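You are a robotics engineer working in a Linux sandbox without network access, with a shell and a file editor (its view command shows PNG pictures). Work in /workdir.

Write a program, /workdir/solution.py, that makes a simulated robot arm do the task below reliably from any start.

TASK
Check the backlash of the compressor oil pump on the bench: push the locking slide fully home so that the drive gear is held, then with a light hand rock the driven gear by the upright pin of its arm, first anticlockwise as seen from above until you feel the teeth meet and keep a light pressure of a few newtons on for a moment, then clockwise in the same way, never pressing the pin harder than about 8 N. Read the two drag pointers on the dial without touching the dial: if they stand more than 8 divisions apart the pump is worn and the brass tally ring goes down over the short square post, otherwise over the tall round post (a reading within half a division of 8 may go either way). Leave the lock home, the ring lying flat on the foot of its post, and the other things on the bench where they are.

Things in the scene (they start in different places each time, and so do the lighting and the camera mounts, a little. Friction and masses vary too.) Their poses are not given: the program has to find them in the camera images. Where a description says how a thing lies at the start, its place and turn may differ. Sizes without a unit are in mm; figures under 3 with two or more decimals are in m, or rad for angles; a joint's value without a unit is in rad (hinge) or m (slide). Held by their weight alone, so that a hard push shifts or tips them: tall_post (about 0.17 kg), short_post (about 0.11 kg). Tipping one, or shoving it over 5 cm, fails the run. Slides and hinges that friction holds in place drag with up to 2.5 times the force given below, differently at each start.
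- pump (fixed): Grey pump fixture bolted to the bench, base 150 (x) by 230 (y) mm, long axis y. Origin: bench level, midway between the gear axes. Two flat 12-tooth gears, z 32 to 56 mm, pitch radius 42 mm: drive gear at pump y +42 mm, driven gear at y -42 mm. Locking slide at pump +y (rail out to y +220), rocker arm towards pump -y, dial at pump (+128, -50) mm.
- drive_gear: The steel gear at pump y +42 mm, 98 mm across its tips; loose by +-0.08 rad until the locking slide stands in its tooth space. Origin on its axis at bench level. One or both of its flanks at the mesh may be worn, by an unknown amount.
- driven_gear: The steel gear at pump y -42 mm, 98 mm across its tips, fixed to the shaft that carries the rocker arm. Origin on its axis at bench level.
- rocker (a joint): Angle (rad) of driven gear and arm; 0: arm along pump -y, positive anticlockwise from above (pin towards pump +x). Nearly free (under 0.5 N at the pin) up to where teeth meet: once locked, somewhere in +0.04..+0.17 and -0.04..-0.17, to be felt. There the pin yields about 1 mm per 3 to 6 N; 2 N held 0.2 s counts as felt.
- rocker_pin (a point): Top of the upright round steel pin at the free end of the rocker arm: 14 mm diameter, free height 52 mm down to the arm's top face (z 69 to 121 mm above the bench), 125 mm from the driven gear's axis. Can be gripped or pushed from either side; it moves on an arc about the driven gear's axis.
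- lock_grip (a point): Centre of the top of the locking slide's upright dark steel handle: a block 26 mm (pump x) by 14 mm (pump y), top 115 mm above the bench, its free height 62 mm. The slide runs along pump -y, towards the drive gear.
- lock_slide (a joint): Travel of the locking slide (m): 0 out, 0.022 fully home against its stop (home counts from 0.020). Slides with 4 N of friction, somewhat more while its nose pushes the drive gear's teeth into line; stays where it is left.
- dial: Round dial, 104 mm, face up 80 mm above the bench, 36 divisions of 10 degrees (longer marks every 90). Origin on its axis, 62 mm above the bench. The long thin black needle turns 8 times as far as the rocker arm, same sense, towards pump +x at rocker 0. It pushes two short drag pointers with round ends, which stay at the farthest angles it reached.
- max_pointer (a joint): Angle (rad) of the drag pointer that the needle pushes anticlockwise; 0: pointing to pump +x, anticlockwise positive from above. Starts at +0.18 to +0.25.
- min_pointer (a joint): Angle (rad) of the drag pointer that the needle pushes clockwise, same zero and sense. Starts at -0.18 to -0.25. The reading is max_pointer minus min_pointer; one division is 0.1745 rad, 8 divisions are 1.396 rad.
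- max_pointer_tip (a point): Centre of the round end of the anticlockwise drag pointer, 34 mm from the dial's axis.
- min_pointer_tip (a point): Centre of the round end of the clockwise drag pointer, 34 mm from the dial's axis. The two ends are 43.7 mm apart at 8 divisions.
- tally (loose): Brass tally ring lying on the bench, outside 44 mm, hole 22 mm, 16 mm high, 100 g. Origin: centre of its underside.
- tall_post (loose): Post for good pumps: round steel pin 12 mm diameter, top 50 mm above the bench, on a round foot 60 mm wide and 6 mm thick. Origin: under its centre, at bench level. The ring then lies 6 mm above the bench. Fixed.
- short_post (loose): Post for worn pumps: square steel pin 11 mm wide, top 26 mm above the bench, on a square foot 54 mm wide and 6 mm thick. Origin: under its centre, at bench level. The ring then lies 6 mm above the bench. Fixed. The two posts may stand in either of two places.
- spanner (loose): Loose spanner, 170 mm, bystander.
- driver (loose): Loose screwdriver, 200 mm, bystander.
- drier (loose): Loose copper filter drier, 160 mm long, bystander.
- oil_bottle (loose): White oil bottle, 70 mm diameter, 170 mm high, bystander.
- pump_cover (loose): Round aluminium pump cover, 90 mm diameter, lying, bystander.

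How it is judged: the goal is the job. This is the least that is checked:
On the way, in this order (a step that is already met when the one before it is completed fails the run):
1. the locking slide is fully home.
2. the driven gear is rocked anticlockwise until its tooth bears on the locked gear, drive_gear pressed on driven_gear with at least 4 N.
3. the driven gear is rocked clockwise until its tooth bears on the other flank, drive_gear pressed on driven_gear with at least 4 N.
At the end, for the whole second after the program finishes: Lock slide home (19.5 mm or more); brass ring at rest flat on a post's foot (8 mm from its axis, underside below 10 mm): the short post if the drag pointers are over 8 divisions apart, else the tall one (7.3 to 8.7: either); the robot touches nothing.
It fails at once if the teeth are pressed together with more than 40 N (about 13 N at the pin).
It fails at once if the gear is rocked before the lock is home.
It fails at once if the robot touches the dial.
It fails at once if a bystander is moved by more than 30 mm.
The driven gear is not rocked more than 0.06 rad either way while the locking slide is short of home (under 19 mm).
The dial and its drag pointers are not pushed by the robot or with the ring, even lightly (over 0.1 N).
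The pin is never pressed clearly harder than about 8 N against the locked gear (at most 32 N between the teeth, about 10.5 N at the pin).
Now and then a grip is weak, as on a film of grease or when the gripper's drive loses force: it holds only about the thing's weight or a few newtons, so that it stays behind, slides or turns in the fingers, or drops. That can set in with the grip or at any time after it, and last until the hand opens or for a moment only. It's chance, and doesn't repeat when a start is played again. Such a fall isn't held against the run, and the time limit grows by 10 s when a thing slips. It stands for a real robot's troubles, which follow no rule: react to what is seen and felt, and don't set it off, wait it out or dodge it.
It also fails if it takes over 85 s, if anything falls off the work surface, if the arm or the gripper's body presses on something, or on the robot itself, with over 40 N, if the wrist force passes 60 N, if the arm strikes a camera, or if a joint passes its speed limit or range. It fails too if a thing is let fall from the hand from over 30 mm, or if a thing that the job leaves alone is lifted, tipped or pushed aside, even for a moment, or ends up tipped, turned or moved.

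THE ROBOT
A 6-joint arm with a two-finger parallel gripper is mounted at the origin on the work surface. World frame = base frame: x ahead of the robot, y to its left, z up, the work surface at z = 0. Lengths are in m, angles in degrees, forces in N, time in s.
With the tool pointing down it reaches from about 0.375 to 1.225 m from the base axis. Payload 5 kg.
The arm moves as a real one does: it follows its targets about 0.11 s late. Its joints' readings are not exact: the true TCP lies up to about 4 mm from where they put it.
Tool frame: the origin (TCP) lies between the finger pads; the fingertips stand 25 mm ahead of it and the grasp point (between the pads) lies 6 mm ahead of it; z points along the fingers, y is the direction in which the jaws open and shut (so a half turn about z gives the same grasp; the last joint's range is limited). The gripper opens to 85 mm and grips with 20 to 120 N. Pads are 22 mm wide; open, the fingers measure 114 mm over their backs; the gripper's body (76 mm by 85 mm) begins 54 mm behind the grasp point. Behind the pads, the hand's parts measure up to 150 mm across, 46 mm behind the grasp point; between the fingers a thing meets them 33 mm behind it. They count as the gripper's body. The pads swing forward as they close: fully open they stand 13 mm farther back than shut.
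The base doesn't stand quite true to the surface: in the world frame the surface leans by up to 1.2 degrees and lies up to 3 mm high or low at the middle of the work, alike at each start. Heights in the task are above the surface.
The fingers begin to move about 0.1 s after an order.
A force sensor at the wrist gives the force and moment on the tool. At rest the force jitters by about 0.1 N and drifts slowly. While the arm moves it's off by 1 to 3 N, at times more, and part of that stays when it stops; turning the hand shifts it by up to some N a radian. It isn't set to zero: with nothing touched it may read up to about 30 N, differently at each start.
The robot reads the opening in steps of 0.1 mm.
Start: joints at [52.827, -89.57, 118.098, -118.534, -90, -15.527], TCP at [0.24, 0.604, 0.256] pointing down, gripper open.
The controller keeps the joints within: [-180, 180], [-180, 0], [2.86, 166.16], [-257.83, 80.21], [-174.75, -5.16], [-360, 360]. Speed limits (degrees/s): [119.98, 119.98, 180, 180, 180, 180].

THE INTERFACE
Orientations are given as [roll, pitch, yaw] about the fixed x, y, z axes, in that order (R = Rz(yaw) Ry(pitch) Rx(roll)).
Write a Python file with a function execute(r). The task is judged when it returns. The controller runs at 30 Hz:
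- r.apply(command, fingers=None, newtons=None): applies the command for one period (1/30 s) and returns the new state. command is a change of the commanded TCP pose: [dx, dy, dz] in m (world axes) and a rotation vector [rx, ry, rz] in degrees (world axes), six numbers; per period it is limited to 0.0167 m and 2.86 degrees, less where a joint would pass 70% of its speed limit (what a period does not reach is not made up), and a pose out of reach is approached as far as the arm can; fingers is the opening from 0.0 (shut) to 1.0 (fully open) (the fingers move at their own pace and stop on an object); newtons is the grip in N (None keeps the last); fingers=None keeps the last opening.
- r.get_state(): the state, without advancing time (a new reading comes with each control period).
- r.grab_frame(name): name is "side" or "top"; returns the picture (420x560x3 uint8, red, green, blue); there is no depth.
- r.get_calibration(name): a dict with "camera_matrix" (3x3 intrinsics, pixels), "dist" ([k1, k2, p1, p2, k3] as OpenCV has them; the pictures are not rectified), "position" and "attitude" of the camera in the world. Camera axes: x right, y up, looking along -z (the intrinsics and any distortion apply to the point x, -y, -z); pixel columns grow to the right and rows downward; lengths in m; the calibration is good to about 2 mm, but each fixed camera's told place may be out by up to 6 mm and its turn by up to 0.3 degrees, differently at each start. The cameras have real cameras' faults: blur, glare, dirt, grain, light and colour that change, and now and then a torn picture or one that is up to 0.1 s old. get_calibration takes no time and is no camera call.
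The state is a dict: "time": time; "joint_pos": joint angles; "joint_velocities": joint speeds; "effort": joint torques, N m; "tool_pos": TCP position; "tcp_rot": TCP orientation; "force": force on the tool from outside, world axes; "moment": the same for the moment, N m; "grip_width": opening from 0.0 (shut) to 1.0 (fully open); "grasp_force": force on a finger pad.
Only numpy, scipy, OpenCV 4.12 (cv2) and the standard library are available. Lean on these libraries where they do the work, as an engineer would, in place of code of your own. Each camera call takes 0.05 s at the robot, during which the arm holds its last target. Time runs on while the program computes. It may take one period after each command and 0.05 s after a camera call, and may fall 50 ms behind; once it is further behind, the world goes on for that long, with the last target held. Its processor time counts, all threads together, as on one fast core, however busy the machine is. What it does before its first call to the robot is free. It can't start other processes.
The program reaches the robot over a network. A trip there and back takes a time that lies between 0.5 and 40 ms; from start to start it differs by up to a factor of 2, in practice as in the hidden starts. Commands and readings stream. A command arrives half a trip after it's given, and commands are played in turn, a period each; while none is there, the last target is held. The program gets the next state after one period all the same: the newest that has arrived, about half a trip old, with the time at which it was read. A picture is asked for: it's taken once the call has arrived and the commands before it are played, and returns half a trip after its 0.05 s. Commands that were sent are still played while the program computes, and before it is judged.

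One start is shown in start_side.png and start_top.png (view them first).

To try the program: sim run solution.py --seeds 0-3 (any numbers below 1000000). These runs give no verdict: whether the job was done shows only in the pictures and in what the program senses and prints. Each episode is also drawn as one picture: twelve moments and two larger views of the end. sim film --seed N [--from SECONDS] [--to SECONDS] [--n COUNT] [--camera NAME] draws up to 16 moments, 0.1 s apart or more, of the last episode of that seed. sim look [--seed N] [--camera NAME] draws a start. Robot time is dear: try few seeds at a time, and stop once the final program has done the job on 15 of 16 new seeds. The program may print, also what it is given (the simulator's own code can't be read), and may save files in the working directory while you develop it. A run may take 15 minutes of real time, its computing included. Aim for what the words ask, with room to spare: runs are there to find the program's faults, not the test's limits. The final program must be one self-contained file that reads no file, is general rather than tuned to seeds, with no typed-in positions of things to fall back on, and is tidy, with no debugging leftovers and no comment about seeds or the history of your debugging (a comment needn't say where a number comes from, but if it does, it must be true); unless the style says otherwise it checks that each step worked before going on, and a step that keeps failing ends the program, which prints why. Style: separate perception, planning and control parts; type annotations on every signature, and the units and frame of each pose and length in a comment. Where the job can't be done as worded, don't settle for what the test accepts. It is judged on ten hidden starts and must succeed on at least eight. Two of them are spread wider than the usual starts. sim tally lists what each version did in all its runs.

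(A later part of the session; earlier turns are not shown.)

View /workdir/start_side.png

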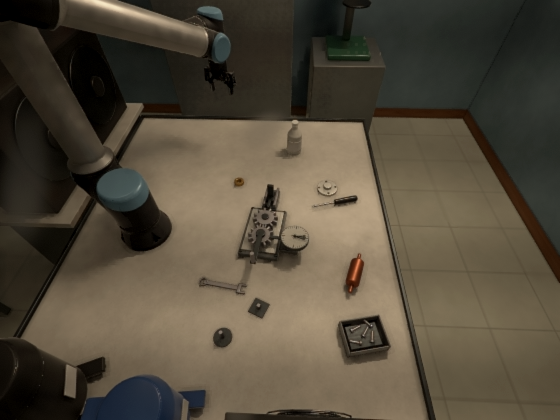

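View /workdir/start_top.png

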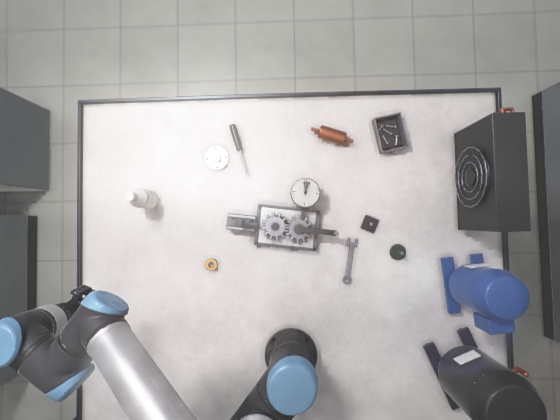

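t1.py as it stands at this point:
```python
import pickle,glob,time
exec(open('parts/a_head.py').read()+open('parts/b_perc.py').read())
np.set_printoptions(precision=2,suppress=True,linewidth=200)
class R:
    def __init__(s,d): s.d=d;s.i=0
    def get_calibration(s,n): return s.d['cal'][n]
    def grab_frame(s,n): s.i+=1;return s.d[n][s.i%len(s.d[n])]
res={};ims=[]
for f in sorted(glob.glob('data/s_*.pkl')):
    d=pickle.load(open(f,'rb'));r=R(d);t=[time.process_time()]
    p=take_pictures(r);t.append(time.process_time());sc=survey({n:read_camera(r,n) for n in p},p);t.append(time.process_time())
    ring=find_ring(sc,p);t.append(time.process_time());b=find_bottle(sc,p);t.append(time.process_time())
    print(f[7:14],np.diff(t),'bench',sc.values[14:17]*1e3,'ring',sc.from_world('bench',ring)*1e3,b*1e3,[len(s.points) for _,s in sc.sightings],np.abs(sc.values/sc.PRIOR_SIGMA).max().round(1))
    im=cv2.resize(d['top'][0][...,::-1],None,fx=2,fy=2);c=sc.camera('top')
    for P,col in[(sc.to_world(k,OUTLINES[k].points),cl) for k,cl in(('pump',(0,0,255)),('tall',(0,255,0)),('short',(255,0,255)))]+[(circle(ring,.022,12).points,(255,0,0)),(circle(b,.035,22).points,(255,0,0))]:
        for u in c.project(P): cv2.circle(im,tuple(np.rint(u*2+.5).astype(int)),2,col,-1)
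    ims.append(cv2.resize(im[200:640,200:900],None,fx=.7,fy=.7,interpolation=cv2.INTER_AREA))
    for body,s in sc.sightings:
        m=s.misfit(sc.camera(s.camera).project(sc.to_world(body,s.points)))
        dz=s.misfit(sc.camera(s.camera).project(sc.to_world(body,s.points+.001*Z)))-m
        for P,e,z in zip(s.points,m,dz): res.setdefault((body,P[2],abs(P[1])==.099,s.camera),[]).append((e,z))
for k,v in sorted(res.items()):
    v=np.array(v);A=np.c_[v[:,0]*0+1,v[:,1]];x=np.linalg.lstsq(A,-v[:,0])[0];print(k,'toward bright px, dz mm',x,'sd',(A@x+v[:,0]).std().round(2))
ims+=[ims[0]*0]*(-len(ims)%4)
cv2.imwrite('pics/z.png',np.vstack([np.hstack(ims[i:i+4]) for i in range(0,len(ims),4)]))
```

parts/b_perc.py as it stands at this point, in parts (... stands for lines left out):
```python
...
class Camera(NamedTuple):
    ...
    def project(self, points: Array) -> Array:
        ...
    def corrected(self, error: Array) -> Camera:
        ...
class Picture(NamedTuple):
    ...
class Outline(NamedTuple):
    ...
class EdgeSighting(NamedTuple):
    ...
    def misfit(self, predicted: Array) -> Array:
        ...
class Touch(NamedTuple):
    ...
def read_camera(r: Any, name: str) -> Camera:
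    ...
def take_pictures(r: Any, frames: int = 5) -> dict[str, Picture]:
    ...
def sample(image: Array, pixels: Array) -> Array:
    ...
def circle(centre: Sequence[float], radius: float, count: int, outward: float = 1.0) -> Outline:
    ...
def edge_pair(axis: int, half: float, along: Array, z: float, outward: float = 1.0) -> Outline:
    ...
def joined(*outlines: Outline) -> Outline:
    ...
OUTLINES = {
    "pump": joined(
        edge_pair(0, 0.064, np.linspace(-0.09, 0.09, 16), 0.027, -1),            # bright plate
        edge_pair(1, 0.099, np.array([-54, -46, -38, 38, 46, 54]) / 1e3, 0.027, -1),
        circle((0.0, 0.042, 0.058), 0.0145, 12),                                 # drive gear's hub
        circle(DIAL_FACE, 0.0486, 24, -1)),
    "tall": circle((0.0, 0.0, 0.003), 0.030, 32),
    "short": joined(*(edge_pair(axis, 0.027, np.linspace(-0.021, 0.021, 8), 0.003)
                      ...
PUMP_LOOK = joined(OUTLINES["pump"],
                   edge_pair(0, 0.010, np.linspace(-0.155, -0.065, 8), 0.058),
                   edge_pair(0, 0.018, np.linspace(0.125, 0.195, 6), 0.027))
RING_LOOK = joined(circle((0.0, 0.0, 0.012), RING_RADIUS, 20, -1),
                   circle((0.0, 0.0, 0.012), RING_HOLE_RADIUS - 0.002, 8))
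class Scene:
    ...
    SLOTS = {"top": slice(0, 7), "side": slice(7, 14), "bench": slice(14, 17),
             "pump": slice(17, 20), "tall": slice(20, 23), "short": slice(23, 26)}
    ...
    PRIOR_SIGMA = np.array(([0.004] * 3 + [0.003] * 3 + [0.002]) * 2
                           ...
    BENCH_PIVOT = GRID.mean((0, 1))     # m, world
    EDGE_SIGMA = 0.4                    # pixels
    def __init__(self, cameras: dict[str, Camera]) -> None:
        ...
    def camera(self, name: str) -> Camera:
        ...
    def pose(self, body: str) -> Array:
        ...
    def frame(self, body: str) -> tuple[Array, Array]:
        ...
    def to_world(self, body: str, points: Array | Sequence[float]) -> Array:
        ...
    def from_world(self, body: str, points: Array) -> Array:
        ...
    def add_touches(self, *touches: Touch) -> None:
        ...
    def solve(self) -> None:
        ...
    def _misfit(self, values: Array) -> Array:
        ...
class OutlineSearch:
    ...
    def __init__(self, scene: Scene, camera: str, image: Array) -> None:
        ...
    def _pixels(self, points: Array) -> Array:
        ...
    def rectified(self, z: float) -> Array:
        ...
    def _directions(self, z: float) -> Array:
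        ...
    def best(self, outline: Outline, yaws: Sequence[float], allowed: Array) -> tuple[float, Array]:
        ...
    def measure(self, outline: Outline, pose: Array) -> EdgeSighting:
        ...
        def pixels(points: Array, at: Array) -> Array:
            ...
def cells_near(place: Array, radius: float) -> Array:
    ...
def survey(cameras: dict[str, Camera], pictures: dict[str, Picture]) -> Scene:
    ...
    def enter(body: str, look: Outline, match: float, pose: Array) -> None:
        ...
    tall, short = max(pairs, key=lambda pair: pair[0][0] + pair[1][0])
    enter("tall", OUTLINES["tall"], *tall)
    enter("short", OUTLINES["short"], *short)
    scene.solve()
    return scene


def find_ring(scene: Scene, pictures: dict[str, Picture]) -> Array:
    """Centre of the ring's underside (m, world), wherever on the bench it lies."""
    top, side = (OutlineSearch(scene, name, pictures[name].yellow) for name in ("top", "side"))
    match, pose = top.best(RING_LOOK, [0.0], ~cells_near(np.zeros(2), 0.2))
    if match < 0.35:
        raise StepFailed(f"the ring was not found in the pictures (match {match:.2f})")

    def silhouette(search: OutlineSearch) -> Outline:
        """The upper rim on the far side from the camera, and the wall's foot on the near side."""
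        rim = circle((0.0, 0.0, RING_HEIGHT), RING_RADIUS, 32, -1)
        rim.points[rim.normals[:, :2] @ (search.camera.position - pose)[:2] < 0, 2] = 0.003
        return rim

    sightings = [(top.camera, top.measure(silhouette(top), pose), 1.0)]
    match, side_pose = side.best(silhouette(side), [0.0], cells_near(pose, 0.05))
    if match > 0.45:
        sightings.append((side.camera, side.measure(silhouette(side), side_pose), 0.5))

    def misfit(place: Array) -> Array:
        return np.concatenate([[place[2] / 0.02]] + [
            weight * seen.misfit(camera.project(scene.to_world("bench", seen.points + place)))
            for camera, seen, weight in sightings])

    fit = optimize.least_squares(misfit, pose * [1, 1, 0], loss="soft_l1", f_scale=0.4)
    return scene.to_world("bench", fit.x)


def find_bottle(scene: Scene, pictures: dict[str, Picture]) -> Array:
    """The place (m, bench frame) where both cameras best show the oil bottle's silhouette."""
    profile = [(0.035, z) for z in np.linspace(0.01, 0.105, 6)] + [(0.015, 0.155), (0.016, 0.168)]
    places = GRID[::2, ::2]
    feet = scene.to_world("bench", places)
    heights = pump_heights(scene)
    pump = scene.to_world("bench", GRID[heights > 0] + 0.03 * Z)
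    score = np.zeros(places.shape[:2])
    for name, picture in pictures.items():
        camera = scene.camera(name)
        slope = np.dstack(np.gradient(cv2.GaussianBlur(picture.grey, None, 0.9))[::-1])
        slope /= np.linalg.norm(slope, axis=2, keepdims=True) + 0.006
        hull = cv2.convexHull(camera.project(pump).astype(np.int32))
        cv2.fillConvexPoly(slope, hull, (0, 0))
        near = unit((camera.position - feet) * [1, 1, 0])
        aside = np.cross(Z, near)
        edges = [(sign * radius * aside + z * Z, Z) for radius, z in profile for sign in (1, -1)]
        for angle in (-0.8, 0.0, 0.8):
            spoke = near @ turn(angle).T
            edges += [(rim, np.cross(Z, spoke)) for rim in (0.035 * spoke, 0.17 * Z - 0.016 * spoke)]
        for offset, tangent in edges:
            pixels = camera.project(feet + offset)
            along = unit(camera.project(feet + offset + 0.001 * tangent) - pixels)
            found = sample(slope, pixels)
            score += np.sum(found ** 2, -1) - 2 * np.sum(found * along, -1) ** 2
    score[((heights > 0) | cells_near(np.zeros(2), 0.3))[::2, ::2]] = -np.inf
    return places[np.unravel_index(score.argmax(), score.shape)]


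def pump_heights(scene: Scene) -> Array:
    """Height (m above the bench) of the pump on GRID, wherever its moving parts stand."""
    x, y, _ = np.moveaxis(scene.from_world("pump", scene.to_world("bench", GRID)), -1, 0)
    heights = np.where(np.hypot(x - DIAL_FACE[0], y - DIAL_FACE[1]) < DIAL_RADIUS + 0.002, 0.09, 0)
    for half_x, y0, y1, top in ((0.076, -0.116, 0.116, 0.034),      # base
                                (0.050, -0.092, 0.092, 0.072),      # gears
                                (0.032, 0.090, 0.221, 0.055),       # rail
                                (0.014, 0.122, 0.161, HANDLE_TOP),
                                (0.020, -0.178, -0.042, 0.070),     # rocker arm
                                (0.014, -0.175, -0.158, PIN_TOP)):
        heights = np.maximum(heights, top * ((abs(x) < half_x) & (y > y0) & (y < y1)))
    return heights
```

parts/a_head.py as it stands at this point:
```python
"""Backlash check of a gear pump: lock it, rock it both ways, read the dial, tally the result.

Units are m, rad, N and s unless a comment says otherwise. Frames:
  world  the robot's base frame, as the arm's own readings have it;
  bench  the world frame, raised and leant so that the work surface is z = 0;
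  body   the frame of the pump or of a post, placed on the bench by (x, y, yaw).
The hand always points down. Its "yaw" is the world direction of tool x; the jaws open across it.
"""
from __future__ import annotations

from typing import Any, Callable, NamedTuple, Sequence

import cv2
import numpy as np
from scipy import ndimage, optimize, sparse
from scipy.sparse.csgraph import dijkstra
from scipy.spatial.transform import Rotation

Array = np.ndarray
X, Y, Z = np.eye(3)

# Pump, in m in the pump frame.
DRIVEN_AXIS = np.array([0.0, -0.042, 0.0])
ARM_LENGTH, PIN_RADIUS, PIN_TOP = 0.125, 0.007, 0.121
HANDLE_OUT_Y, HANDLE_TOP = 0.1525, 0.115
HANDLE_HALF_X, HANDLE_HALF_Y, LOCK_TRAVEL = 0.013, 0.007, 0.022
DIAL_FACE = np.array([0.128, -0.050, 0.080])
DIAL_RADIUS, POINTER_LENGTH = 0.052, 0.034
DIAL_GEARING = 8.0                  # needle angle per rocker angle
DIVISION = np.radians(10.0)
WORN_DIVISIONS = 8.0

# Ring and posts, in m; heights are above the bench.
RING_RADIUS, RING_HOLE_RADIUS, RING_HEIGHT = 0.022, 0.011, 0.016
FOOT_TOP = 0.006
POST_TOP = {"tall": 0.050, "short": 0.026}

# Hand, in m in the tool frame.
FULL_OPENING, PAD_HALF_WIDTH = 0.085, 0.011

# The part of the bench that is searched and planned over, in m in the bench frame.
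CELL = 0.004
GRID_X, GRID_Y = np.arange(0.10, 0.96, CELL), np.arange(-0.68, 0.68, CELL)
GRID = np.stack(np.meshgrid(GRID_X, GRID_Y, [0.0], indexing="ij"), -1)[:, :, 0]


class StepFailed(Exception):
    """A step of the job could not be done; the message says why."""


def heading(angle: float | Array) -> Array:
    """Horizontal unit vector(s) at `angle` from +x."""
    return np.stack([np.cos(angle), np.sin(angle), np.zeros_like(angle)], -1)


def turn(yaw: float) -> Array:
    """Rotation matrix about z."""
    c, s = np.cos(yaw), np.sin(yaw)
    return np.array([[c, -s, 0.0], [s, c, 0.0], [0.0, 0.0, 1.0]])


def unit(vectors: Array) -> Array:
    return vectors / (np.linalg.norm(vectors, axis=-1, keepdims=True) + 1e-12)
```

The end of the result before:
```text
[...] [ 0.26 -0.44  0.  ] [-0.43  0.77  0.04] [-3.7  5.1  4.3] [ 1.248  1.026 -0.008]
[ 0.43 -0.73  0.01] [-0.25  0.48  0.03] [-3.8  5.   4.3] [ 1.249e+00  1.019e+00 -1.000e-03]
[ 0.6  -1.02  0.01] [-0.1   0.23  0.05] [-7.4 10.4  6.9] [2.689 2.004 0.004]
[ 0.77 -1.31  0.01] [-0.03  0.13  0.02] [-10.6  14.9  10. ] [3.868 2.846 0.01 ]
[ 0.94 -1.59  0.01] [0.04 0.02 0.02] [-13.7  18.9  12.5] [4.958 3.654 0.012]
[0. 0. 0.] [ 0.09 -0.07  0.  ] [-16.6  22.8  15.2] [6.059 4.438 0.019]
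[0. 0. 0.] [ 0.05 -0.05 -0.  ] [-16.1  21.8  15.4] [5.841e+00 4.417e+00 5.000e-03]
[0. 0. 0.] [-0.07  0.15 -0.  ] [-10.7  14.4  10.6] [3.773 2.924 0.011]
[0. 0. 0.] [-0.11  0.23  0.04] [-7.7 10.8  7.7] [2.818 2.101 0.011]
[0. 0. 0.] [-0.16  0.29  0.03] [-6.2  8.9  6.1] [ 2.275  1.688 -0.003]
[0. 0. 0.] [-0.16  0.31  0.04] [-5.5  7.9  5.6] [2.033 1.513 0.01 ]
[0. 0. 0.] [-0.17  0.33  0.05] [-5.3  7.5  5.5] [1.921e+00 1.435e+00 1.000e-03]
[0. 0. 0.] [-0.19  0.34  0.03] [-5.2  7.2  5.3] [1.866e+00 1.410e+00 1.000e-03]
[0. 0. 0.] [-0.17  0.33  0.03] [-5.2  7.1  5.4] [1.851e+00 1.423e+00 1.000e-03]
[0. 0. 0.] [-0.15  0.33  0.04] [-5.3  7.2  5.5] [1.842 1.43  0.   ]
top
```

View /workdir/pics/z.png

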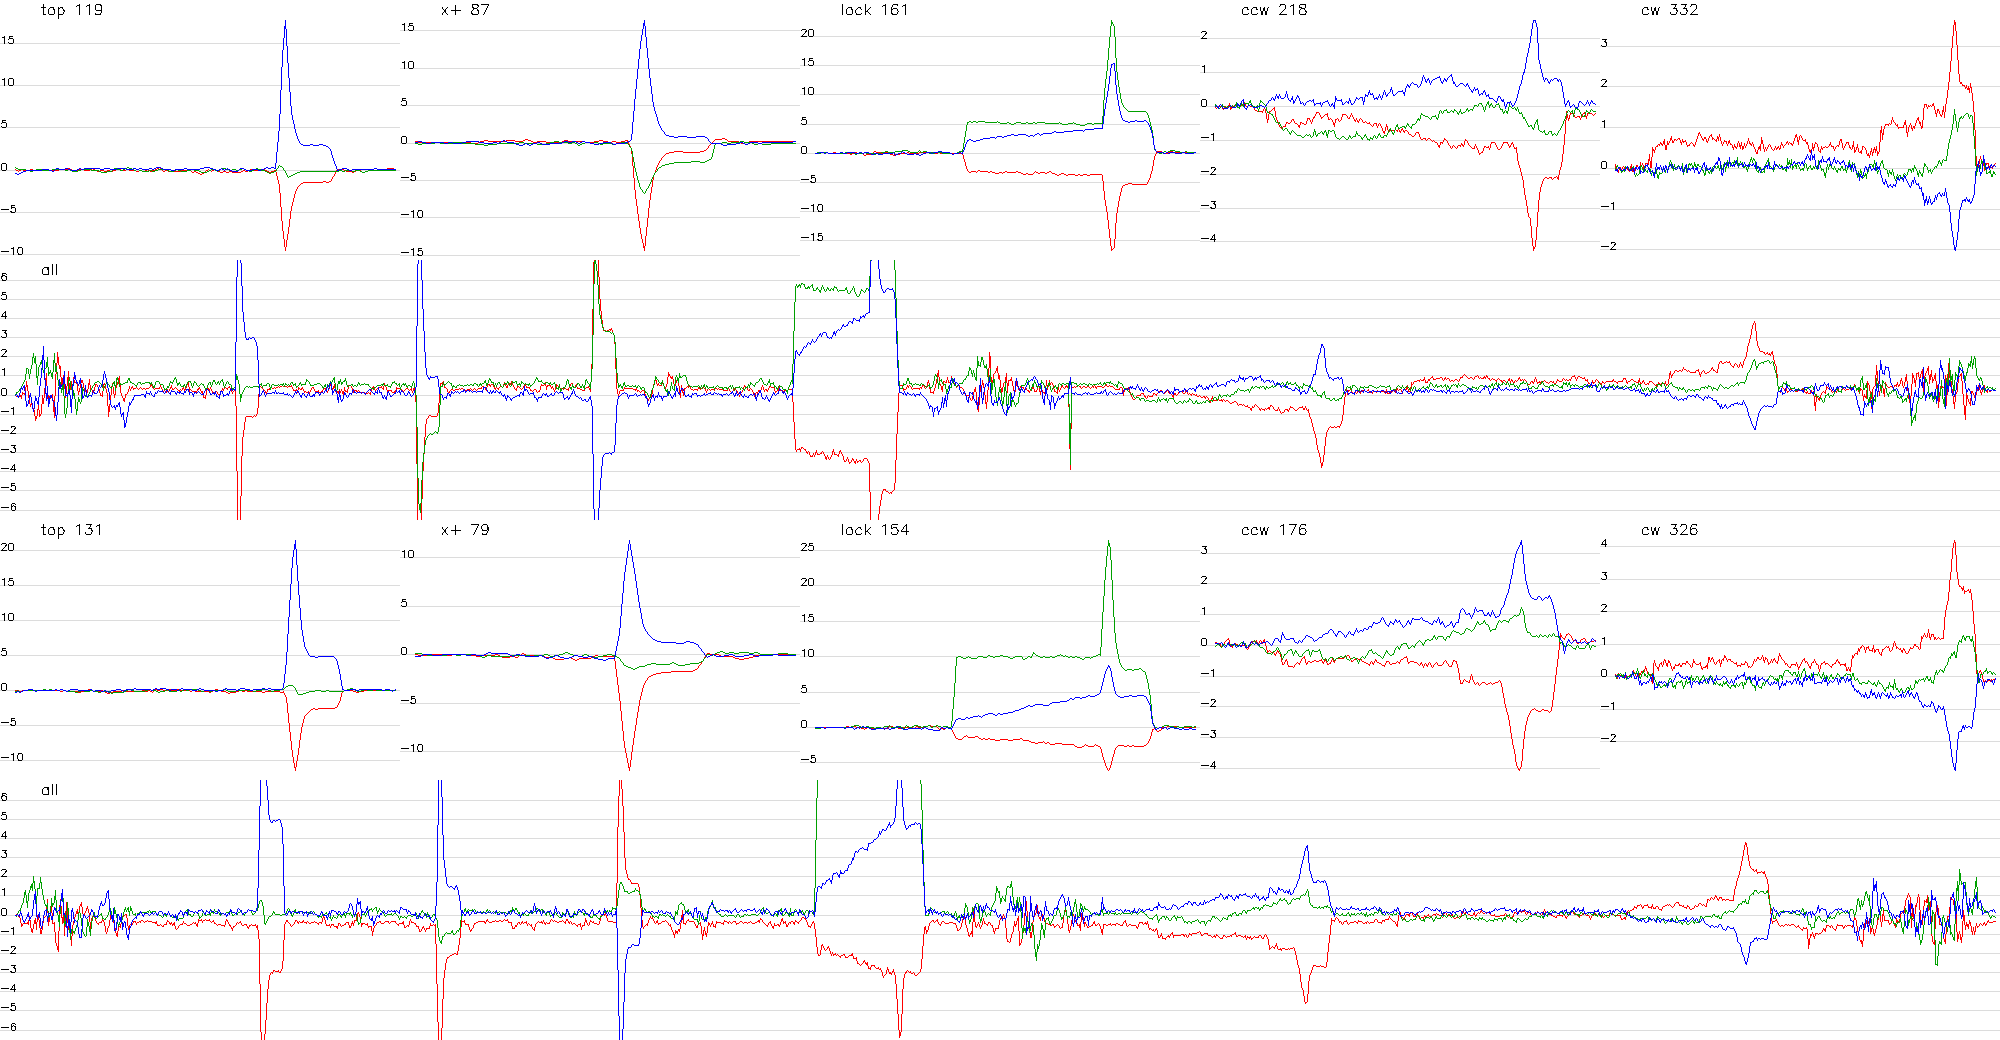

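```bash
cd /workdir; python3 - <<'E'
s=open('parts/b_perc.py').read()
s=s.replace('''def find_bottle(scene: Scene, pictures: dict[str, Picture]) -> Array:
    """The place (m, bench frame) where both cameras best show the oil bottle's silhouette."""''','''def find_bottle(scene: Scene, pictures: dict[str, Picture], ring: Array) -> Array:
    """The place around the ring (both m, bench frame) that best shows the bottle's silhouette."""''')
s=s.replace("score[((heights > 0) | cells_near(np.zeros(2), 0.3))[::2, ::2]] = -np.inf","""allowed = (heights == 0) & cells_near(ring, 0.4) & ~cells_near(np.zeros(2), 0.3)
    score[~allowed[::2, ::2]] = -np.inf""")
s=s.replace("on GRID, wherever its moving parts stand.","on GRID, with the rocker near zero.").replace("(0.014, 0.122, 0.161, HANDLE_TOP)","(0.014, 0.123, 0.163, HANDLE_TOP)")
s+='''class Obstacles(NamedTuple):
    heights: Array      # of the pump, the posts' pins and the bottle, m above the bench, on GRID
    clutter: Array      # mask on GRID of all other edges: low things, or their shadows


def map_obstacles(scene: Scene, pictures: dict[str, Picture], ring: Array) -> Obstacles:
    """Everything on the bench but the ring, which lies at `ring` (m, world)."""
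    ring = scene.from_world("bench", ring)
    heights = pump_heights(scene)
    heights[cells_near(find_bottle(scene, pictures, ring), 0.038)] = 0.172
    for post, top in POST_TOP.items():
        heights[cells_near(scene.pose(post), 0.008)] = top
    plan_view = OutlineSearch(scene, "top", pictures["top"].grey).rectified(0.005)
    edges = ndimage.gaussian_gradient_magnitude(plan_view, 0.8) > 0.05
    clutter = ndimage.binary_closing(edges, iterations=3) & ~cells_near(ring, 0.036)
    return Obstacles(heights, clutter & (heights == 0))


def read_pointers(scene: Scene, camera: str, picture: Picture) -> Array | None:
    """Angles (rad from pump +x) of the max and min drag pointers; None if they don't show."""
    def darkness(points: Array) -> Array:
        """At points (m) around the pointers' pivot, pump axes."""
        world = scene.to_world("pump", DIAL_FACE + 0.004 * Z + points)
        grey = sample(picture.grey, scene.camera(camera).project(world))
        return 1 - grey / np.median(grey)

    angles = np.arange(0.27, 1.6, 0.02) * np.array([[1], [-1]])
    spokes = sum(darkness(radius * heading(angles)) for radius in np.arange(0.022, 0.037, 0.002))
    rough = angles[[0, 1], spokes.argmax(1)]

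    span = np.arange(-0.039, 0.040, 0.0015)
    face = np.stack(np.meshgrid(span, span, [0.0]), -1).reshape(-1, 3)
    face = face[(np.linalg.norm(face, axis=1) < 0.039) & (face[:, 0] > -0.015)]
    seen = darkness(face[None])[0]

    def misfit(guess: Array) -> Array:
        """`guess`: max pointer, min pointer and needle (rad), pivot shift x, y and blur (mm)."""
        points, blur = face - 1e-3 * np.append(guess[3:5], 0), 1e-3 * guess[5]

        def stroke(angle: float, start: float, end: float, width: float = 0.0) -> Array:
            nearest = np.clip(points @ heading(angle), start, end)[:, None] * heading(angle)
            return np.exp(-0.5 * np.sum((points - nearest) ** 2, 1) / (blur ** 2 + width ** 2))

        parts = np.column_stack([
            sum(stroke(angle, 0.0, POINTER_LENGTH) for angle in guess[:2]),
            sum(stroke(angle, POINTER_LENGTH, POINTER_LENGTH, 0.0015) for angle in guess[:2]),
            stroke(guess[2], -0.008, 0.045), stroke(0.0, 0.0, 0.0, 0.0015),
            np.ones(len(face)), face[:, :2]])
        drawn = parts @ np.linalg.lstsq(parts, seen, rcond=None)[0]
        return np.append(drawn - seen, 0.1 * guess[3:5])

    fit = optimize.least_squares(misfit, [*rough, 0, 0, 0, 2.5], x_scale="jac", max_nfev=15)
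    explained = 1 - 2 * fit.cost / (len(seen) * seen.var() + 1e-9)
    return fit.x[:2] if explained > 0.6 and np.all(abs(fit.x[:2] - rough) < 0.15) else None


'''
open('parts/b_perc.py','w').write(s)
s=open('parts/a_head.py').read()
s=s.replace("0.1525, 0.115","0.154, 0.115")
open('parts/a_head.py','w').write(s)
E
cat > parts/c_plan.py <<'E'
# ======================================================================================
# Planning
# ======================================================================================

MIN_REACH = 0.38                        # m from the base axis
TRAVEL_HEIGHT = 0.22                    # of the TCP, m, world: the fingers clear the bottle
PICK_OPENING, RELEASE_OPENING = 0.062, 0.054    # m
GRIP_GAP = 0.002                        # m from the ring's underside up to the fingertips


def tip_reach(opening: float) -> float:
    """How far (m) the fingertips stand below the TCP at an opening (m)."""
    return 0.025 - 0.013 * (opening / FULL_OPENING) ** 2.75


RING_BELOW_TCP = tip_reach(2 * RING_RADIUS) + GRIP_GAP      # m, to the held ring's underside


def hand_boxes(opening: float) -> list[tuple[float, float, float]]:
    """Pads, links, knuckles and body: half sizes in tool x and y, height above the tips (m)."""
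    return [(0.013, opening / 2 + 0.015, 0.0), (0.020, opening / 2 + 0.034, 0.034),
            (0.026, 0.075, 0.060), (0.039, 0.043, 0.069)]


def nearest_yaw(yaw: float | Array, reference: float) -> float | Array:
    """Of the half turns of `yaw`, which all grip alike, the one nearest `reference` (rad)."""
    return reference + (yaw - reference + np.pi / 2) % np.pi - np.pi / 2


def choose_yaw(obstacles: Obstacles, tips: Array, opening: float,
               preferred: float) -> tuple[float, float]:
    """Roomiest hand yaw (rad) with the fingertips about `tips` (m, bench), and its room (m)."""
    yaws = preferred + np.radians(np.arange(-90, 90, 5))
    near = cells_near(tips, 0.13)
    offsets, heights, clutter = GRID[near] - tips, obstacles.heights[near], obstacles.clutter[near]
    x, y = abs(heading(yaws) @ offsets.T), abs(heading(yaws + np.pi / 2) @ offsets.T)
    rooms, merit = [], -0.002 * abs(yaws - preferred)
    for half_x, half_y, above in hand_boxes(opening):
        gaps = np.maximum(x - half_x, y - half_y)
        rooms.append(gaps[:, heights > tips[2] + above].min(1, initial=0.025))
        merit -= (1e-5 if above else 3e-4) * np.sum(gaps[:, clutter] < 0.006, 1)
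    room = np.min(rooms, 0)
    best = np.argmax(merit + room + 2 * np.minimum(room, 0.006) + np.mean(rooms, 0))
    return yaws[best], room[best]


def plan_hand(obstacles: Obstacles, tips: Array, opening: float, preferred: float,
              max_raise: float) -> tuple[float, float]:
    """Hand yaw (rad), and how far (m) to stay above `tips` (m, bench) where room is short."""
    options = []
    for raised in np.arange(0.0, max_raise + 1e-6, 0.002):
        yaw, room = choose_yaw(obstacles, tips + raised * Z, opening, preferred)
        if room >= 0.006:
            return yaw, raised
        options.append((room - 0.1 * raised, yaw, raised))
    room, yaw, raised = max(options)
    if room < -CELL:
        raise StepFailed(f"the hand has no room at {tips[:2].round(3)} m")
    return yaw, raised


def drop_risk(obstacles: Obstacles) -> Array:
    """How bad it would be, on GRID, if the ring fell there."""
    def near(mask: Array) -> Array:
        return np.exp(-(ndimage.distance_transform_edt(~mask) * CELL / 0.045) ** 2)

    return (30 * near(obstacles.heights > 0.08) + 15 * near(obstacles.heights > 0)
            + 4 * near(obstacles.clutter))


def free_spot(obstacles: Obstacles, around: Array) -> Array:
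    """A clear place to lay the ring down near `around` (both m, bench frame)."""
    cost = drop_risk(obstacles) + 4 * np.linalg.norm(GRID - around, axis=-1)
    cost[cells_near(np.zeros(2), MIN_REACH + 0.03)] = np.inf
    return GRID[np.unravel_index(cost.argmin(), cost.shape)]


def plan_carry(obstacles: Obstacles, start: Array, goal: Array) -> Array:
    """Path of the ring's underside (m, bench frame): low, and over bare bench where it can be."""
    cost = (1 + drop_risk(obstacles) + 1e3 * cells_near(np.zeros(2), MIN_REACH))[::2, ::2]
    places = GRID[::2, ::2].reshape(-1, 3)
    index = np.arange(cost.size).reshape(cost.shape)
    neighbours = [(index[1:], index[:-1]), (index[:, 1:], index[:, :-1]),
                  (index[1:, 1:], index[:-1, :-1]), (index[1:, :-1], index[:-1, 1:])]
    a, b = (np.concatenate([cells.ravel() for cells in end]) for end in zip(*neighbours))
    weights = (cost.flat[a] + cost.flat[b]) * np.linalg.norm(places[a] - places[b], axis=1)
    first, last = (np.linalg.norm(places - end, axis=1).argmin() for end in (start, goal))
    _, onward = dijkstra(sparse.csr_matrix((weights, (a, b)), (cost.size, cost.size)),
                         directed=False, indices=last, return_predecessors=True)
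    route = [first]
    while route[-1] != last:
        route.append(onward[route[-1]])
    path = ndimage.gaussian_filter1d(places[route + [last]], 3, axis=0, mode="nearest")
    path += np.linspace(start - path[0], goal - path[-1], len(path))

    solid = obstacles.heights > 0
    distances = np.linalg.norm(path[:, None, :2] - GRID[solid][:, :2], axis=-1)
    floor = np.full(len(path), max(POST_TOP["tall"], start[2]))
    for half_x, half_y, above in hand_boxes(2 * RING_RADIUS):
        under = distances < np.hypot(half_x, half_y) + 0.015
        floor = np.maximum(floor, (under * obstacles.heights[solid]).max(1) - above)
    path[:, 2] = ndimage.uniform_filter1d(ndimage.maximum_filter1d(floor, 13), 13) + 0.018
    return path


def plan_swing(start: Array, goal: Array) -> Array:
    """TCP path (m, world) up to travel height, round the base and down, with rounded corners."""
    radii = np.linspace(np.hypot(*start[:2]), np.hypot(*goal[:2]), 30)
    bearings = np.linspace(np.arctan2(start[1], start[0]), np.arctan2(goal[1], goal[0]), 30)
    arc = radii[:, None] * heading(bearings)
    arc[:, 2] = np.linspace(max(start[2], TRAVEL_HEIGHT), max(goal[2], TRAVEL_HEIGHT), 30)
    arc[:, 2] += 0.04 * np.sqrt(1 - np.linspace(-1, 1, 30) ** 2)
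    return np.vstack([arc, goal])


E
cat > parts/d_ctl.py <<'E'
# ======================================================================================
# Control
# ======================================================================================

PERIOD = 1 / 30
FEEL_SPEED = 0.007                      # m/s towards a rigid thing
PIN_FORCE, PIN_HOLD = 4.5, 0.5          # N at the pin, and for how many s
FORK_SLACK = 0.0015                     # m between the pin and each pad
GRIP_FORCE = 60.0                       # N
MOMENT_ORIGIN = 0.265                   # m above the TCP: the point the wrist moment refers to


class RingLost(StepFailed):
    """The ring is not, or no longer, in the hand."""


class Arm:
    """Smooth and guarded moves of the downward-pointing hand. Positions: TCP, m, world."""

    ACCELERATION = 1.2                  # m/s^2
    TURN_SPEED = 1.2                    # rad/s
    CRASH_FORCE = 18.0                  # N

    def __init__(self, r: Any) -> None:
        self.r = r
        self.state = r.get_state()
        self.start, self.target = self.position, self.position
        self.yaw = float(np.radians(self.state["tcp_rot"][2]))
        self.opening = FULL_OPENING
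        self.zero = self._raw_wrench()
        self.carrying = False

    @property
    def position(self) -> Array:
        return np.array(self.state["tool_pos"])

    @property
    def force(self) -> Array:
        """Force on the hand since the last tare, N, world axes."""
        return self.state["force"] - self.zero[:3]

    def holds_ring(self) -> bool:
        return abs(self.state["grip_width"] * FULL_OPENING - 2 * RING_RADIUS) < 0.004

    def _raw_wrench(self) -> Array:
        return np.concatenate([self.state["force"], self.state["moment"]])

    def step(self, target: Array, yaw: float | None = None) -> None:
        yaw = self.yaw if yaw is None else yaw
        command = [*(target - self.target), 0.0, 0.0, np.degrees(yaw - self.yaw)]
        self.state = self.r.apply(command, self.opening / FULL_OPENING, GRIP_FORCE)
        self.target, self.yaw = np.array(target), yaw
        if self.carrying and not self.holds_ring():
            self.carrying = False
            raise RingLost("the ring slipped out of the fingers")

    def wait(self, seconds: float) -> Array:
        """Holds still; returns the mean force (N) and moment (N m) meanwhile, world axes."""
        readings = []
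        for _ in range(round(seconds / PERIOD)):
            self.step(self.target)
            readings.append(self._raw_wrench())
        return np.mean(readings, 0) - self.zero

    def tare(self) -> None:
        """Comes to rest in free air, zeroes the force, and makes up any travel that was lost."""
        self.wait(0.2)
        self.zero = self.zero + self.wait(0.17)
        if np.linalg.norm(self.position - self.target) > 0.0005:
            goal, self.target = self.target, self.position
            self.move(goal, speed=0.05)

    def open_to(self, opening: float, seconds: float) -> None:
        """Brings the fingers gradually to an opening (m)."""
        for self.opening in np.linspace(self.opening, opening, round(seconds / PERIOD)):
            self.step(self.target)

    def move(self, path: Array, yaw: float | None = None, speed: float = 0.5) -> None:
        """Eases to a point or along a path at up to `speed` (m/s); stops if it meets anything."""
        path = np.vstack([self.target, path])
        run = np.append(0, np.cumsum(np.linalg.norm(np.diff(path, axis=0), axis=1)))
        first_yaw, twist = self.yaw, 0.0 if yaw is None else yaw - self.yaw
        seconds = max(np.pi / 2 * run[-1] / speed, np.pi / 2 * abs(twist) / self.TURN_SPEED,
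                      np.pi * np.sqrt(run[-1] / 2 / self.ACCELERATION), 0.15)
        limit = self.CRASH_FORCE + np.linalg.norm(self.force)
        for phase in np.linspace(0, np.pi, int(seconds / PERIOD) + 2)[1:]:
            share = (1 - np.cos(phase)) / 2
            point = np.array([np.interp(share * run[-1], run, axis) for axis in path.T])
            self.step(point, first_yaw + share * twist)
            if np.linalg.norm(self.force) > limit:
                self.step(self.position + 0.002 * unit(self.force))
                raise StepFailed(f"the hand met something at {self.position.round(3)} m")

    def swing(self, goal: Array, yaw: float | None = None) -> None:
        self.move(plan_swing(self.target, goal), yaw)

    def feel(self, direction: Array, distance: float, speed: float = FEEL_SPEED,
             newtons: float = 2.5) -> Array | None:
        """Creeps up to `distance` (m) until resisted; returns where, or None if nothing was met."""
        for _ in range(round(distance / speed / PERIOD)):
            self.step(self.target + speed * PERIOD * direction)
            if -self.force @ direction > newtons:
                contact = self.position
                self.step(self.target + direction * ((contact - self.target) @ direction))
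                return contact
        return None

    def touch(self, direction: Array, distance: float, what: str) -> Array:
        """Feels for a thing that has to be there."""
        contact = self.feel(direction, distance)
        if contact is None:
            raise StepFailed(f"{what} was not felt where it was seen")
        return contact

    def stand_aside(self, place: Array) -> None:
        """Swings towards the start pose until both cameras have a clear view of `place`."""
        bearing = min(np.arctan2(place[1], place[0]) + np.radians(48),
                      np.arctan2(self.start[1], self.start[0]))
        self.swing(np.hypot(*self.start[:2]) * heading(bearing) + self.start[2] * Z)
        self.wait(0.13)


def locate_handle(arm: Arm, scene: Scene) -> None:
    """Feels the top and one side of the lock's handle; ends with the open jaws astride it."""
    top = np.array([0.0, HANDLE_OUT_Y, HANDLE_TOP])                     # m, pump frame
    arm.opening = 0.004
    arm.swing(scene.to_world("pump", top) + (tip_reach(0.0) + 0.013) * Z,
              nearest_yaw(scene.pose("pump")[2] + np.pi / 2, arm.yaw))
    arm.tare()
    contact = arm.touch(-Z, 0.030, "the top of the lock's handle")
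    top_touch = Touch(contact - tip_reach(0.0) * Z, top, Z, 0.0006)

    arm.move(contact + 0.003 * Z)
    arm.opening = 0.060
    arm.wait(0.65)
    arm.move(contact - 0.022 * Z, speed=0.05)
    arm.tare()
    across = scene.frame("pump")[0][:, 0]
    contact = arm.touch(across, 0.036, "the side of the lock's handle")
    pad = contact - across * arm.state["grip_width"] * FULL_OPENING / 2
    arm.move(contact - 0.012 * across)
    scene.add_touches(top_touch, Touch(pad, top - HANDLE_HALF_X * X, X, 0.0005))


def push_lock_home(arm: Arm, scene: Scene) -> None:
    """Pushes the handle from behind, with the edges of the shut pads, up to the slide's stop."""
    inward = -scene.frame("pump")[0][:, 1]
    arm.move(scene.to_world("pump", [0.0, HANDLE_OUT_Y + 0.032, HANDLE_TOP + 0.005]))
    arm.opening = 0.002
    arm.wait(0.45)
    arm.tare()
    first = arm.touch(inward, 0.034, "the back of the lock's handle")
    for newtons in (18.0, 27.0):
        stop = arm.feel(inward, LOCK_TRAVEL + 0.006, 0.010, newtons)
        if stop is None:
            raise StepFailed("the locking slide's stop was not felt")
        travel = (stop - first) @ inward
        if travel > LOCK_TRAVEL - 0.002:
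            break
    if travel < LOCK_TRAVEL - 0.006:
        raise StepFailed(f"the locking slide jams after {travel * 1e3:.1f} mm")
    print(f"lock home after {travel * 1e3:.1f} mm")
    arm.move(stop - 0.005 * inward)
    back = (HANDLE_OUT_Y - LOCK_TRAVEL + HANDLE_HALF_Y) * Y             # m, pump frame
    scene.add_touches(Touch(stop + PAD_HALF_WIDTH * inward, back, Y, 0.0005))


def bear_on_flank(arm: Arm, direction: Array) -> Array:
    """Pushes the pin until the teeth meet and holds a light force; returns the TCP (m, world)."""
    if arm.feel(direction, 0.036, 0.005, 3.0) is None:
        raise StepFailed("the teeth were not felt to meet")
    held = 0.0
    for _ in range(round(5.0 / PERIOD)):
        shortfall = PIN_FORCE + arm.force @ direction
        held = held + PERIOD if abs(shortfall) < 0.8 else 0.0
        if held >= PIN_HOLD:
            return arm.position
        arm.step(arm.target + 2e-5 * shortfall * direction)
    raise StepFailed("a steady force could not be kept on the pin")


def rock_gear(arm: Arm, scene: Scene) -> Array:
    """Rocks the pin in loosely closed jaws; returns the TCP at both flanks (m, world)."""
    across = scene.frame("pump")[0][:, 0]
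    middle = scene.to_world("pump", DRIVEN_AXIS - ARM_LENGTH * Y + (PIN_TOP + 0.003) * Z)
    arm.move(arm.target + 0.045 * Z)
    arm.opening = 0.036
    arm.move(middle + 0.040 * Z)
    arm.move(middle, speed=0.08)
    arm.tare()
    arm.open_to(2 * (PIN_RADIUS + FORK_SLACK), 0.6)
    flanks = []
    for direction in (across, -across):
        arm.move(middle + 0.003 * direction, speed=0.025)
        flanks.append(bear_on_flank(arm, direction))
    arm.move(middle + FORK_SLACK * across, speed=0.025)     # needle to zero, clear of the pointers
    arm.open_to(0.036, 0.35)
    return np.array(flanks)


def read_backlash(arm: Arm, scene: Scene, flanks: Array) -> float:
    """Divisions between the drag pointers, checked against the travel that the hand felt."""
    pin_x = scene.from_world("pump", flanks)[:, 0] - [FORK_SLACK, -FORK_SLACK]
    felt = DIAL_GEARING * np.ptp(np.arcsin(pin_x / ARM_LENGTH)) / DIVISION
    for clear_of in (scene.to_world("pump", DIAL_FACE), arm.start):
        arm.stand_aside(clear_of)
        views = [read_pointers(scene, *view) for view in take_pictures(arm.r).items()]
        views = [v for v in views if v is not None and abs(np.ptp(v) / DIVISION - felt) < 1.0]
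        if views:
            break
    else:
        raise StepFailed(f"the dial does not show the {felt:.1f} divisions that were felt")
    pointers = np.mean(views, 0)
    midway = ARM_LENGTH * np.sin(pointers / DIAL_GEARING).mean() * X    # m, pump frame
    scene.add_touches(Touch(flanks.mean(0), midway, X, 0.0005))
    divisions = np.ptp(pointers) / DIVISION
    print(f"the dial shows {divisions:.2f} divisions (the hand felt {felt:.2f})")
    return divisions


def pick_ring(arm: Arm, scene: Scene, obstacles: Obstacles, ring: Array, on_bench: bool) -> float:
    """Grips the ring at `ring` (m, world); returns how far (m) its underside is below the TCP."""
    yaw, raised = plan_hand(obstacles, scene.from_world("bench", ring) + GRIP_GAP * Z,
                            PICK_OPENING, arm.yaw, 0.006)
    reach = tip_reach(PICK_OPENING)
    arm.opening = PICK_OPENING
    arm.swing(ring + (reach + RING_HEIGHT + 0.012) * Z, yaw)
    arm.tare()
    arm.move(ring + (reach + 0.008) * Z, speed=0.04)
    underside = ring
    contact = None if raised else arm.feel(-Z, 0.017)
    if contact is not None:
        underside = contact - reach * Z
    arm.move(underside + (RING_BELOW_TCP + raised) * Z)
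    if contact is not None and on_bench:
        scene.add_touches(Touch(underside, np.zeros(3), Z, 0.0008))
    arm.open_to(2 * RING_RADIUS - 0.002, 0.45)
    arm.opening = 0.0
    arm.wait(0.4)
    if not arm.holds_ring():
        raise RingLost("the fingers did not close on the ring")
    arm.carrying = True
    return RING_BELOW_TCP + raised


def carry_ring(arm: Arm, scene: Scene, obstacles: Obstacles, goal: Array, yaw: float,
               hang: float) -> None:
    """Carries the ring, `hang` (m) below the TCP, to above `goal` (m, bench frame)."""
    start = scene.from_world("bench", arm.target - hang * Z)
    path = scene.to_world("bench", plan_carry(obstacles, start, goal)) + hang * Z
    arm.move(path[0], speed=0.2)
    arm.move(path, yaw, speed=0.35)


def release_ring(arm: Arm) -> None:
    arm.carrying = False
    arm.opening = RELEASE_OPENING
    arm.wait(0.5)


def thread_ring(arm: Arm, scene: Scene, post: str, hang: float) -> bool:
    """Lowers the ring over the tip of a post; if it lands on the tip, moves towards that spot."""
    above = scene.to_world(post, (POST_TOP[post] + 0.006) * Z) + hang * Z
    arm.move(above + 0.010 * Z, speed=0.2)
    arm.tare()
    for _ in range(5):
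        contact = arm.feel(-Z, arm.target[2] - above[2] + 0.013, 0.010, 2.0)
        if contact is None:
            return True
        for _ in range(10):
            arm.step(arm.target + 4e-6 * (arm.force[2] - 6.0) * Z)
        force, moment = np.split(arm.wait(0.3), 2)
        tilting = moment + np.cross((MOMENT_ORIGIN + hang) * Z, force)
        arm.move(contact + 0.003 * Z)
        arm.move(arm.target + 0.004 * unit(np.cross(Z, tilting)))
        arm.tare()
    return False


def place_ring(arm: Arm, scene: Scene, obstacles: Obstacles, post: str, hang: float) -> None:
    """Puts the held ring on a post, or, if it won't go on, on the bench for a fresh grip."""
    foot = scene.pose(post) * [1, 1, 0] + FOOT_TOP * Z                  # m, bench frame
    tips = foot + (hang - tip_reach(2 * RING_RADIUS)) * Z
    yaw, raised = plan_hand(obstacles, tips, RELEASE_OPENING, arm.yaw, 0.014)
    carry_ring(arm, scene, obstacles, foot, yaw, hang)
    if not thread_ring(arm, scene, post, hang):
        foot = free_spot(obstacles, foot)
        yaw, raised = plan_hand(obstacles, foot, RELEASE_OPENING, arm.yaw, 0.0)
        carry_ring(arm, scene, obstacles, foot, yaw, hang)
    height = arm.target[2] - hang - scene.to_world("bench", foot)[2]
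    if arm.feel(-Z, height - (raised or 0.005), 0.016) is None and not raised:
        arm.feel(-Z, 0.012, 0.006)
    release_ring(arm)


def tally(arm: Arm, scene: Scene, pictures: dict[str, Picture], post: str) -> None:
    """Moves the ring to a post, and looks; fetches it again from wherever else it ends up."""
    ring = find_ring(scene, pictures, on_bench=True)
    obstacles = map_obstacles(scene, pictures, ring)
    for attempt in range(4):
        try:
            hang = pick_ring(arm, scene, obstacles, ring, on_bench=attempt == 0)
            place_ring(arm, scene, obstacles, post, hang)
        except RingLost as loss:
            print(loss)
            release_ring(arm)
        arm.stand_aside(arm.target)
        try:
            ring = find_ring(scene, take_pictures(arm.r, 3), on_bench=False)
        except StepFailed:
            arm.stand_aside(arm.start)
            ring = find_ring(scene, take_pictures(arm.r), on_bench=False)
        offset = scene.from_world(post, ring) - FOOT_TOP * Z
        if np.hypot(*offset[:2]) < 0.009 and offset[2] < 0.009:
            print(f"the ring lies on the {post} post, {(offset * 1e3).round(1)} mm from its seat")
            return
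        print(f"the ring is not on the {post} post but at {ring.round(3)} m")
    raise StepFailed(f"the ring could not be put on the {post} post")


def execute(r: Any) -> None:
    cv2.setNumThreads(1)
    arm = Arm(r)
    try:
        pictures = take_pictures(r)
        scene = survey({name: read_camera(r, name) for name in pictures}, pictures)
        locate_handle(arm, scene)
        push_lock_home(arm, scene)
        flanks = rock_gear(arm, scene)
        worn = read_backlash(arm, scene, flanks) > WORN_DIVISIONS
        tally(arm, scene, pictures, "short" if worn else "tall")
    except StepFailed as failure:
        print(f"stopped: {failure}")
E
python3 - <<'E'
s=open('parts/b_perc.py').read()
s=s.replace('''def find_ring(scene: Scene, pictures: dict[str, Picture]) -> Array:
    """Centre of the ring's underside (m, world), wherever on the bench it lies."""''','''def find_ring(scene: Scene, pictures: dict[str, Picture], on_bench: bool) -> Array:
    """Centre of the ring's underside (m, world); its height is measured unless `on_bench`."""''')
s=s.replace("[[place[2] / 0.02]]","[[place[2] / (1e-4 if on_bench else 0.02)]]")
s=s.replace('return scene.to_world("bench", fit.x)','return scene.to_world("bench", [*fit.x[:2], max(fit.x[2], 0.0)])')
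open('parts/b_perc.py','w').write(s)
s=open('parts/d_ctl.py').read()
s=s.replace('''        self.move(plan_swing(self.target, goal), yaw)
''','''        """Goes over everything on the bench to `goal`; any turn ends before the way down."""
        self.move(plan_swing(self.target, goal), yaw)
        if goal[2] < TRAVEL_HEIGHT:
            self.move(goal, speed=0.3)
''')
open('parts/d_ctl.py','w').write(s)
s=open('parts/c_plan.py').read()
s=s.replace("up to travel height, round the base and down, with rounded corners.","at travel height, round the base from above `start` to above `goal`.").replace("return np.vstack([arc, goal])","return arc")
open('parts/c_plan.py','w').write(s)
E
cat parts/[abcd]_*.py > solution.py
cat > parts/log.py <<'E'

import pickle
_exec=execute
def _wrap(n):
    f=globals()[n]
    def g(*a,**k):
        o=f(*a,**k)
        if n=='survey': G['sc']=o
        if n in('read_pointers','plan_hand','thread_ring'): print('   ',n,o if o is None or n=='thread_ring' else np.round(o,3))
        else: G['T'].append('%s %.1f'%(n[:6],G['r'].get_state()['time']))
        return o
    globals()[n]=g
for _n in 'survey locate_handle push_lock_home rock_gear read_pointers read_backlash plan_hand pick_ring carry_ring thread_ring place_ring'.split(): _wrap(_n)
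_b=bear_on_flank
def bear_on_flank(arm,d):
    i=len(G['L']);o=_b(arm,d);F=np.array([l['force'] for l in G['L'][i:]])-arm.zero[:3]
    G['T'].append('[pin %.1f/%.1fN]'%((-F@d).max(),np.linalg.norm(F,axis=1).max()));return o
G={}
class Spy:
    def __init__(s,r): s.r=r;s.get_state=r.get_state;s.get_calibration=r.get_calibration
    def apply(s,*a): o=s.r.apply(*a);G['L'].append(o);return o
    def grab_frame(s,n): o=s.r.grab_frame(n);G[n].append(o);return o
def execute(r):
    G.update(L=[],T=[],top=[],side=[],r=r)
    try: _exec(Spy(r))
    finally:
        cal={n:r.get_calibration(n) for n in('top','side')};key='%.5f'%cal['top']['position'][0];sc=G['sc']
        print('   ',key,' '.join(G['T']),'bench',(sc.values[14:17]*1e3).round(1),'res',[round(float((sc.from_world('pump',t.felt)-t.model)@t.axis*1e3),1) for t in sc.touches])
        pickle.dump(dict(cal=cal,L=G['L'],top=G['top'],side=G['side'],values=sc.values,touches=[tuple(t) for t in sc.touches]),open('data/r_%s.pkl'%key,'wb'))
E
cat > parts/cal.py <<'E'

_rock=rock_gear
def rock_gear(arm,scene):
    o=_rock(arm,scene);ay=scene.frame('pump')[0][:,1];m=arm.target.copy();c=[]
    for sg in(1,-1):
        arm.move(m+sg*.023*ay);arm.opening=.0;arm.wait(.5);arm.move(arm.target+.003*scene.frame('pump')[0][:,0]);arm.tare()
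        c.append(scene.from_world('pump',arm.feel(-sg*ay,.012,.003,1.))[1]*1e3)
        arm.move(m+sg*.023*ay);arm.opening=.036;arm.wait(.6)
    print('    PIN Y',np.mean(c),np.ptp(c)/2);return o
E
cat solution.py parts/cal.py parts/log.py > dev.py; sim run dev.py --seeds 0-2
```

```text
seed 0: ran (47.94 s, 0.99 s of it while the program computed)
  peaks (forces smoothed over 0.04 s; joint_speed as a share of its limit): {'wrist_N': 31.7, 'joint_speed': 0.45}
  printed:
    lock home after 19.8 mm
        PIN Y -170.4723342630371 17.879714018167633
        read_pointers [ 0.943 -0.707]
        read_pointers [ 0.928 -0.756]
    the dial shows 9.55 divisions (the hand felt 9.82)
        plan_hand [1.711 0.   ]
    stopped: the hand has no room at [ 0.52  -0.265] m
        0.45159 survey 1.1 locate 10.4 push_l 16.2 [pin 4.6/6.2N] [pin 4.4/5.2N] rock_g 37.4 read_b 40.9 pick_r 46.6 bench [-5.9 -1.5  2. ] res [-0.2, -0.2, 0.1, 0.4, -0.7]
seed 1: ran (48.19 s, 0.7 s of it while the program computed)
  peaks (forces smoothed over 0.04 s; joint_speed as a share of its limit): {'wrist_N': 37.58, 'joint_speed': 0.62}
  printed:
    lock home after 19.7 mm
        PIN Y -170.8237132144678 17.923926730928798
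        read_pointers [ 1.133 -0.602]
        read_pointers [ 1.135 -0.619]
    the dial shows 10.00 divisions (the hand felt 10.12)
        plan_hand [1.055 0.   ]
    stopped: the hand has no room at [ 0.663 -0.237] m
        0.43391 survey 1.1 locate 10.1 push_l 16.2 [pin 4.4/5.7N] [pin 4.5/5.0N] rock_g 37.6 read_b 41.0 pick_r 46.9 bench [-4.4 -6.7 -5.4] res [-0.4, -0.1, 0.0, 0.0, 0.6]
seed 2: ran (45.04 s, 0.8 s of it while the program computed)
  peaks (forces smoothed over 0.04 s; joint_speed as a share of its limit): {'wrist_N': 19.46, 'joint_speed': 0.42}
  printed:
    lock home after 20.9 mm
        PIN Y -170.9855409105282 17.84356772684295
        read_pointers [ 0.6   -0.446]
        read_pointers [ 0.549 -0.48 ]
    the dial shows 5.94 divisions (the hand felt 6.22)
        plan_hand [1.486 0.   ]
    stopped: the hand has no room at [ 0.509 -0.439] m
        0.44529 survey 1.1 locate 10.0 push_l 16.1 [pin 4.5/5.6N] [pin 4.5/5.8N] rock_g 34.8 read_b 38.1 pick_r 43.7 bench [-4.7 -3.1 -5.4] res [0.0, -0.1, -0.0, -0.1, -0.4]
seed 0 drawn, picture: /workdir/pics/film_17_0.png
seed 1 drawn, picture: /workdir/pics/film_17_1.png
seed 2 drawn, picture: /workdir/pics/film_17_2.png
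3 run
```

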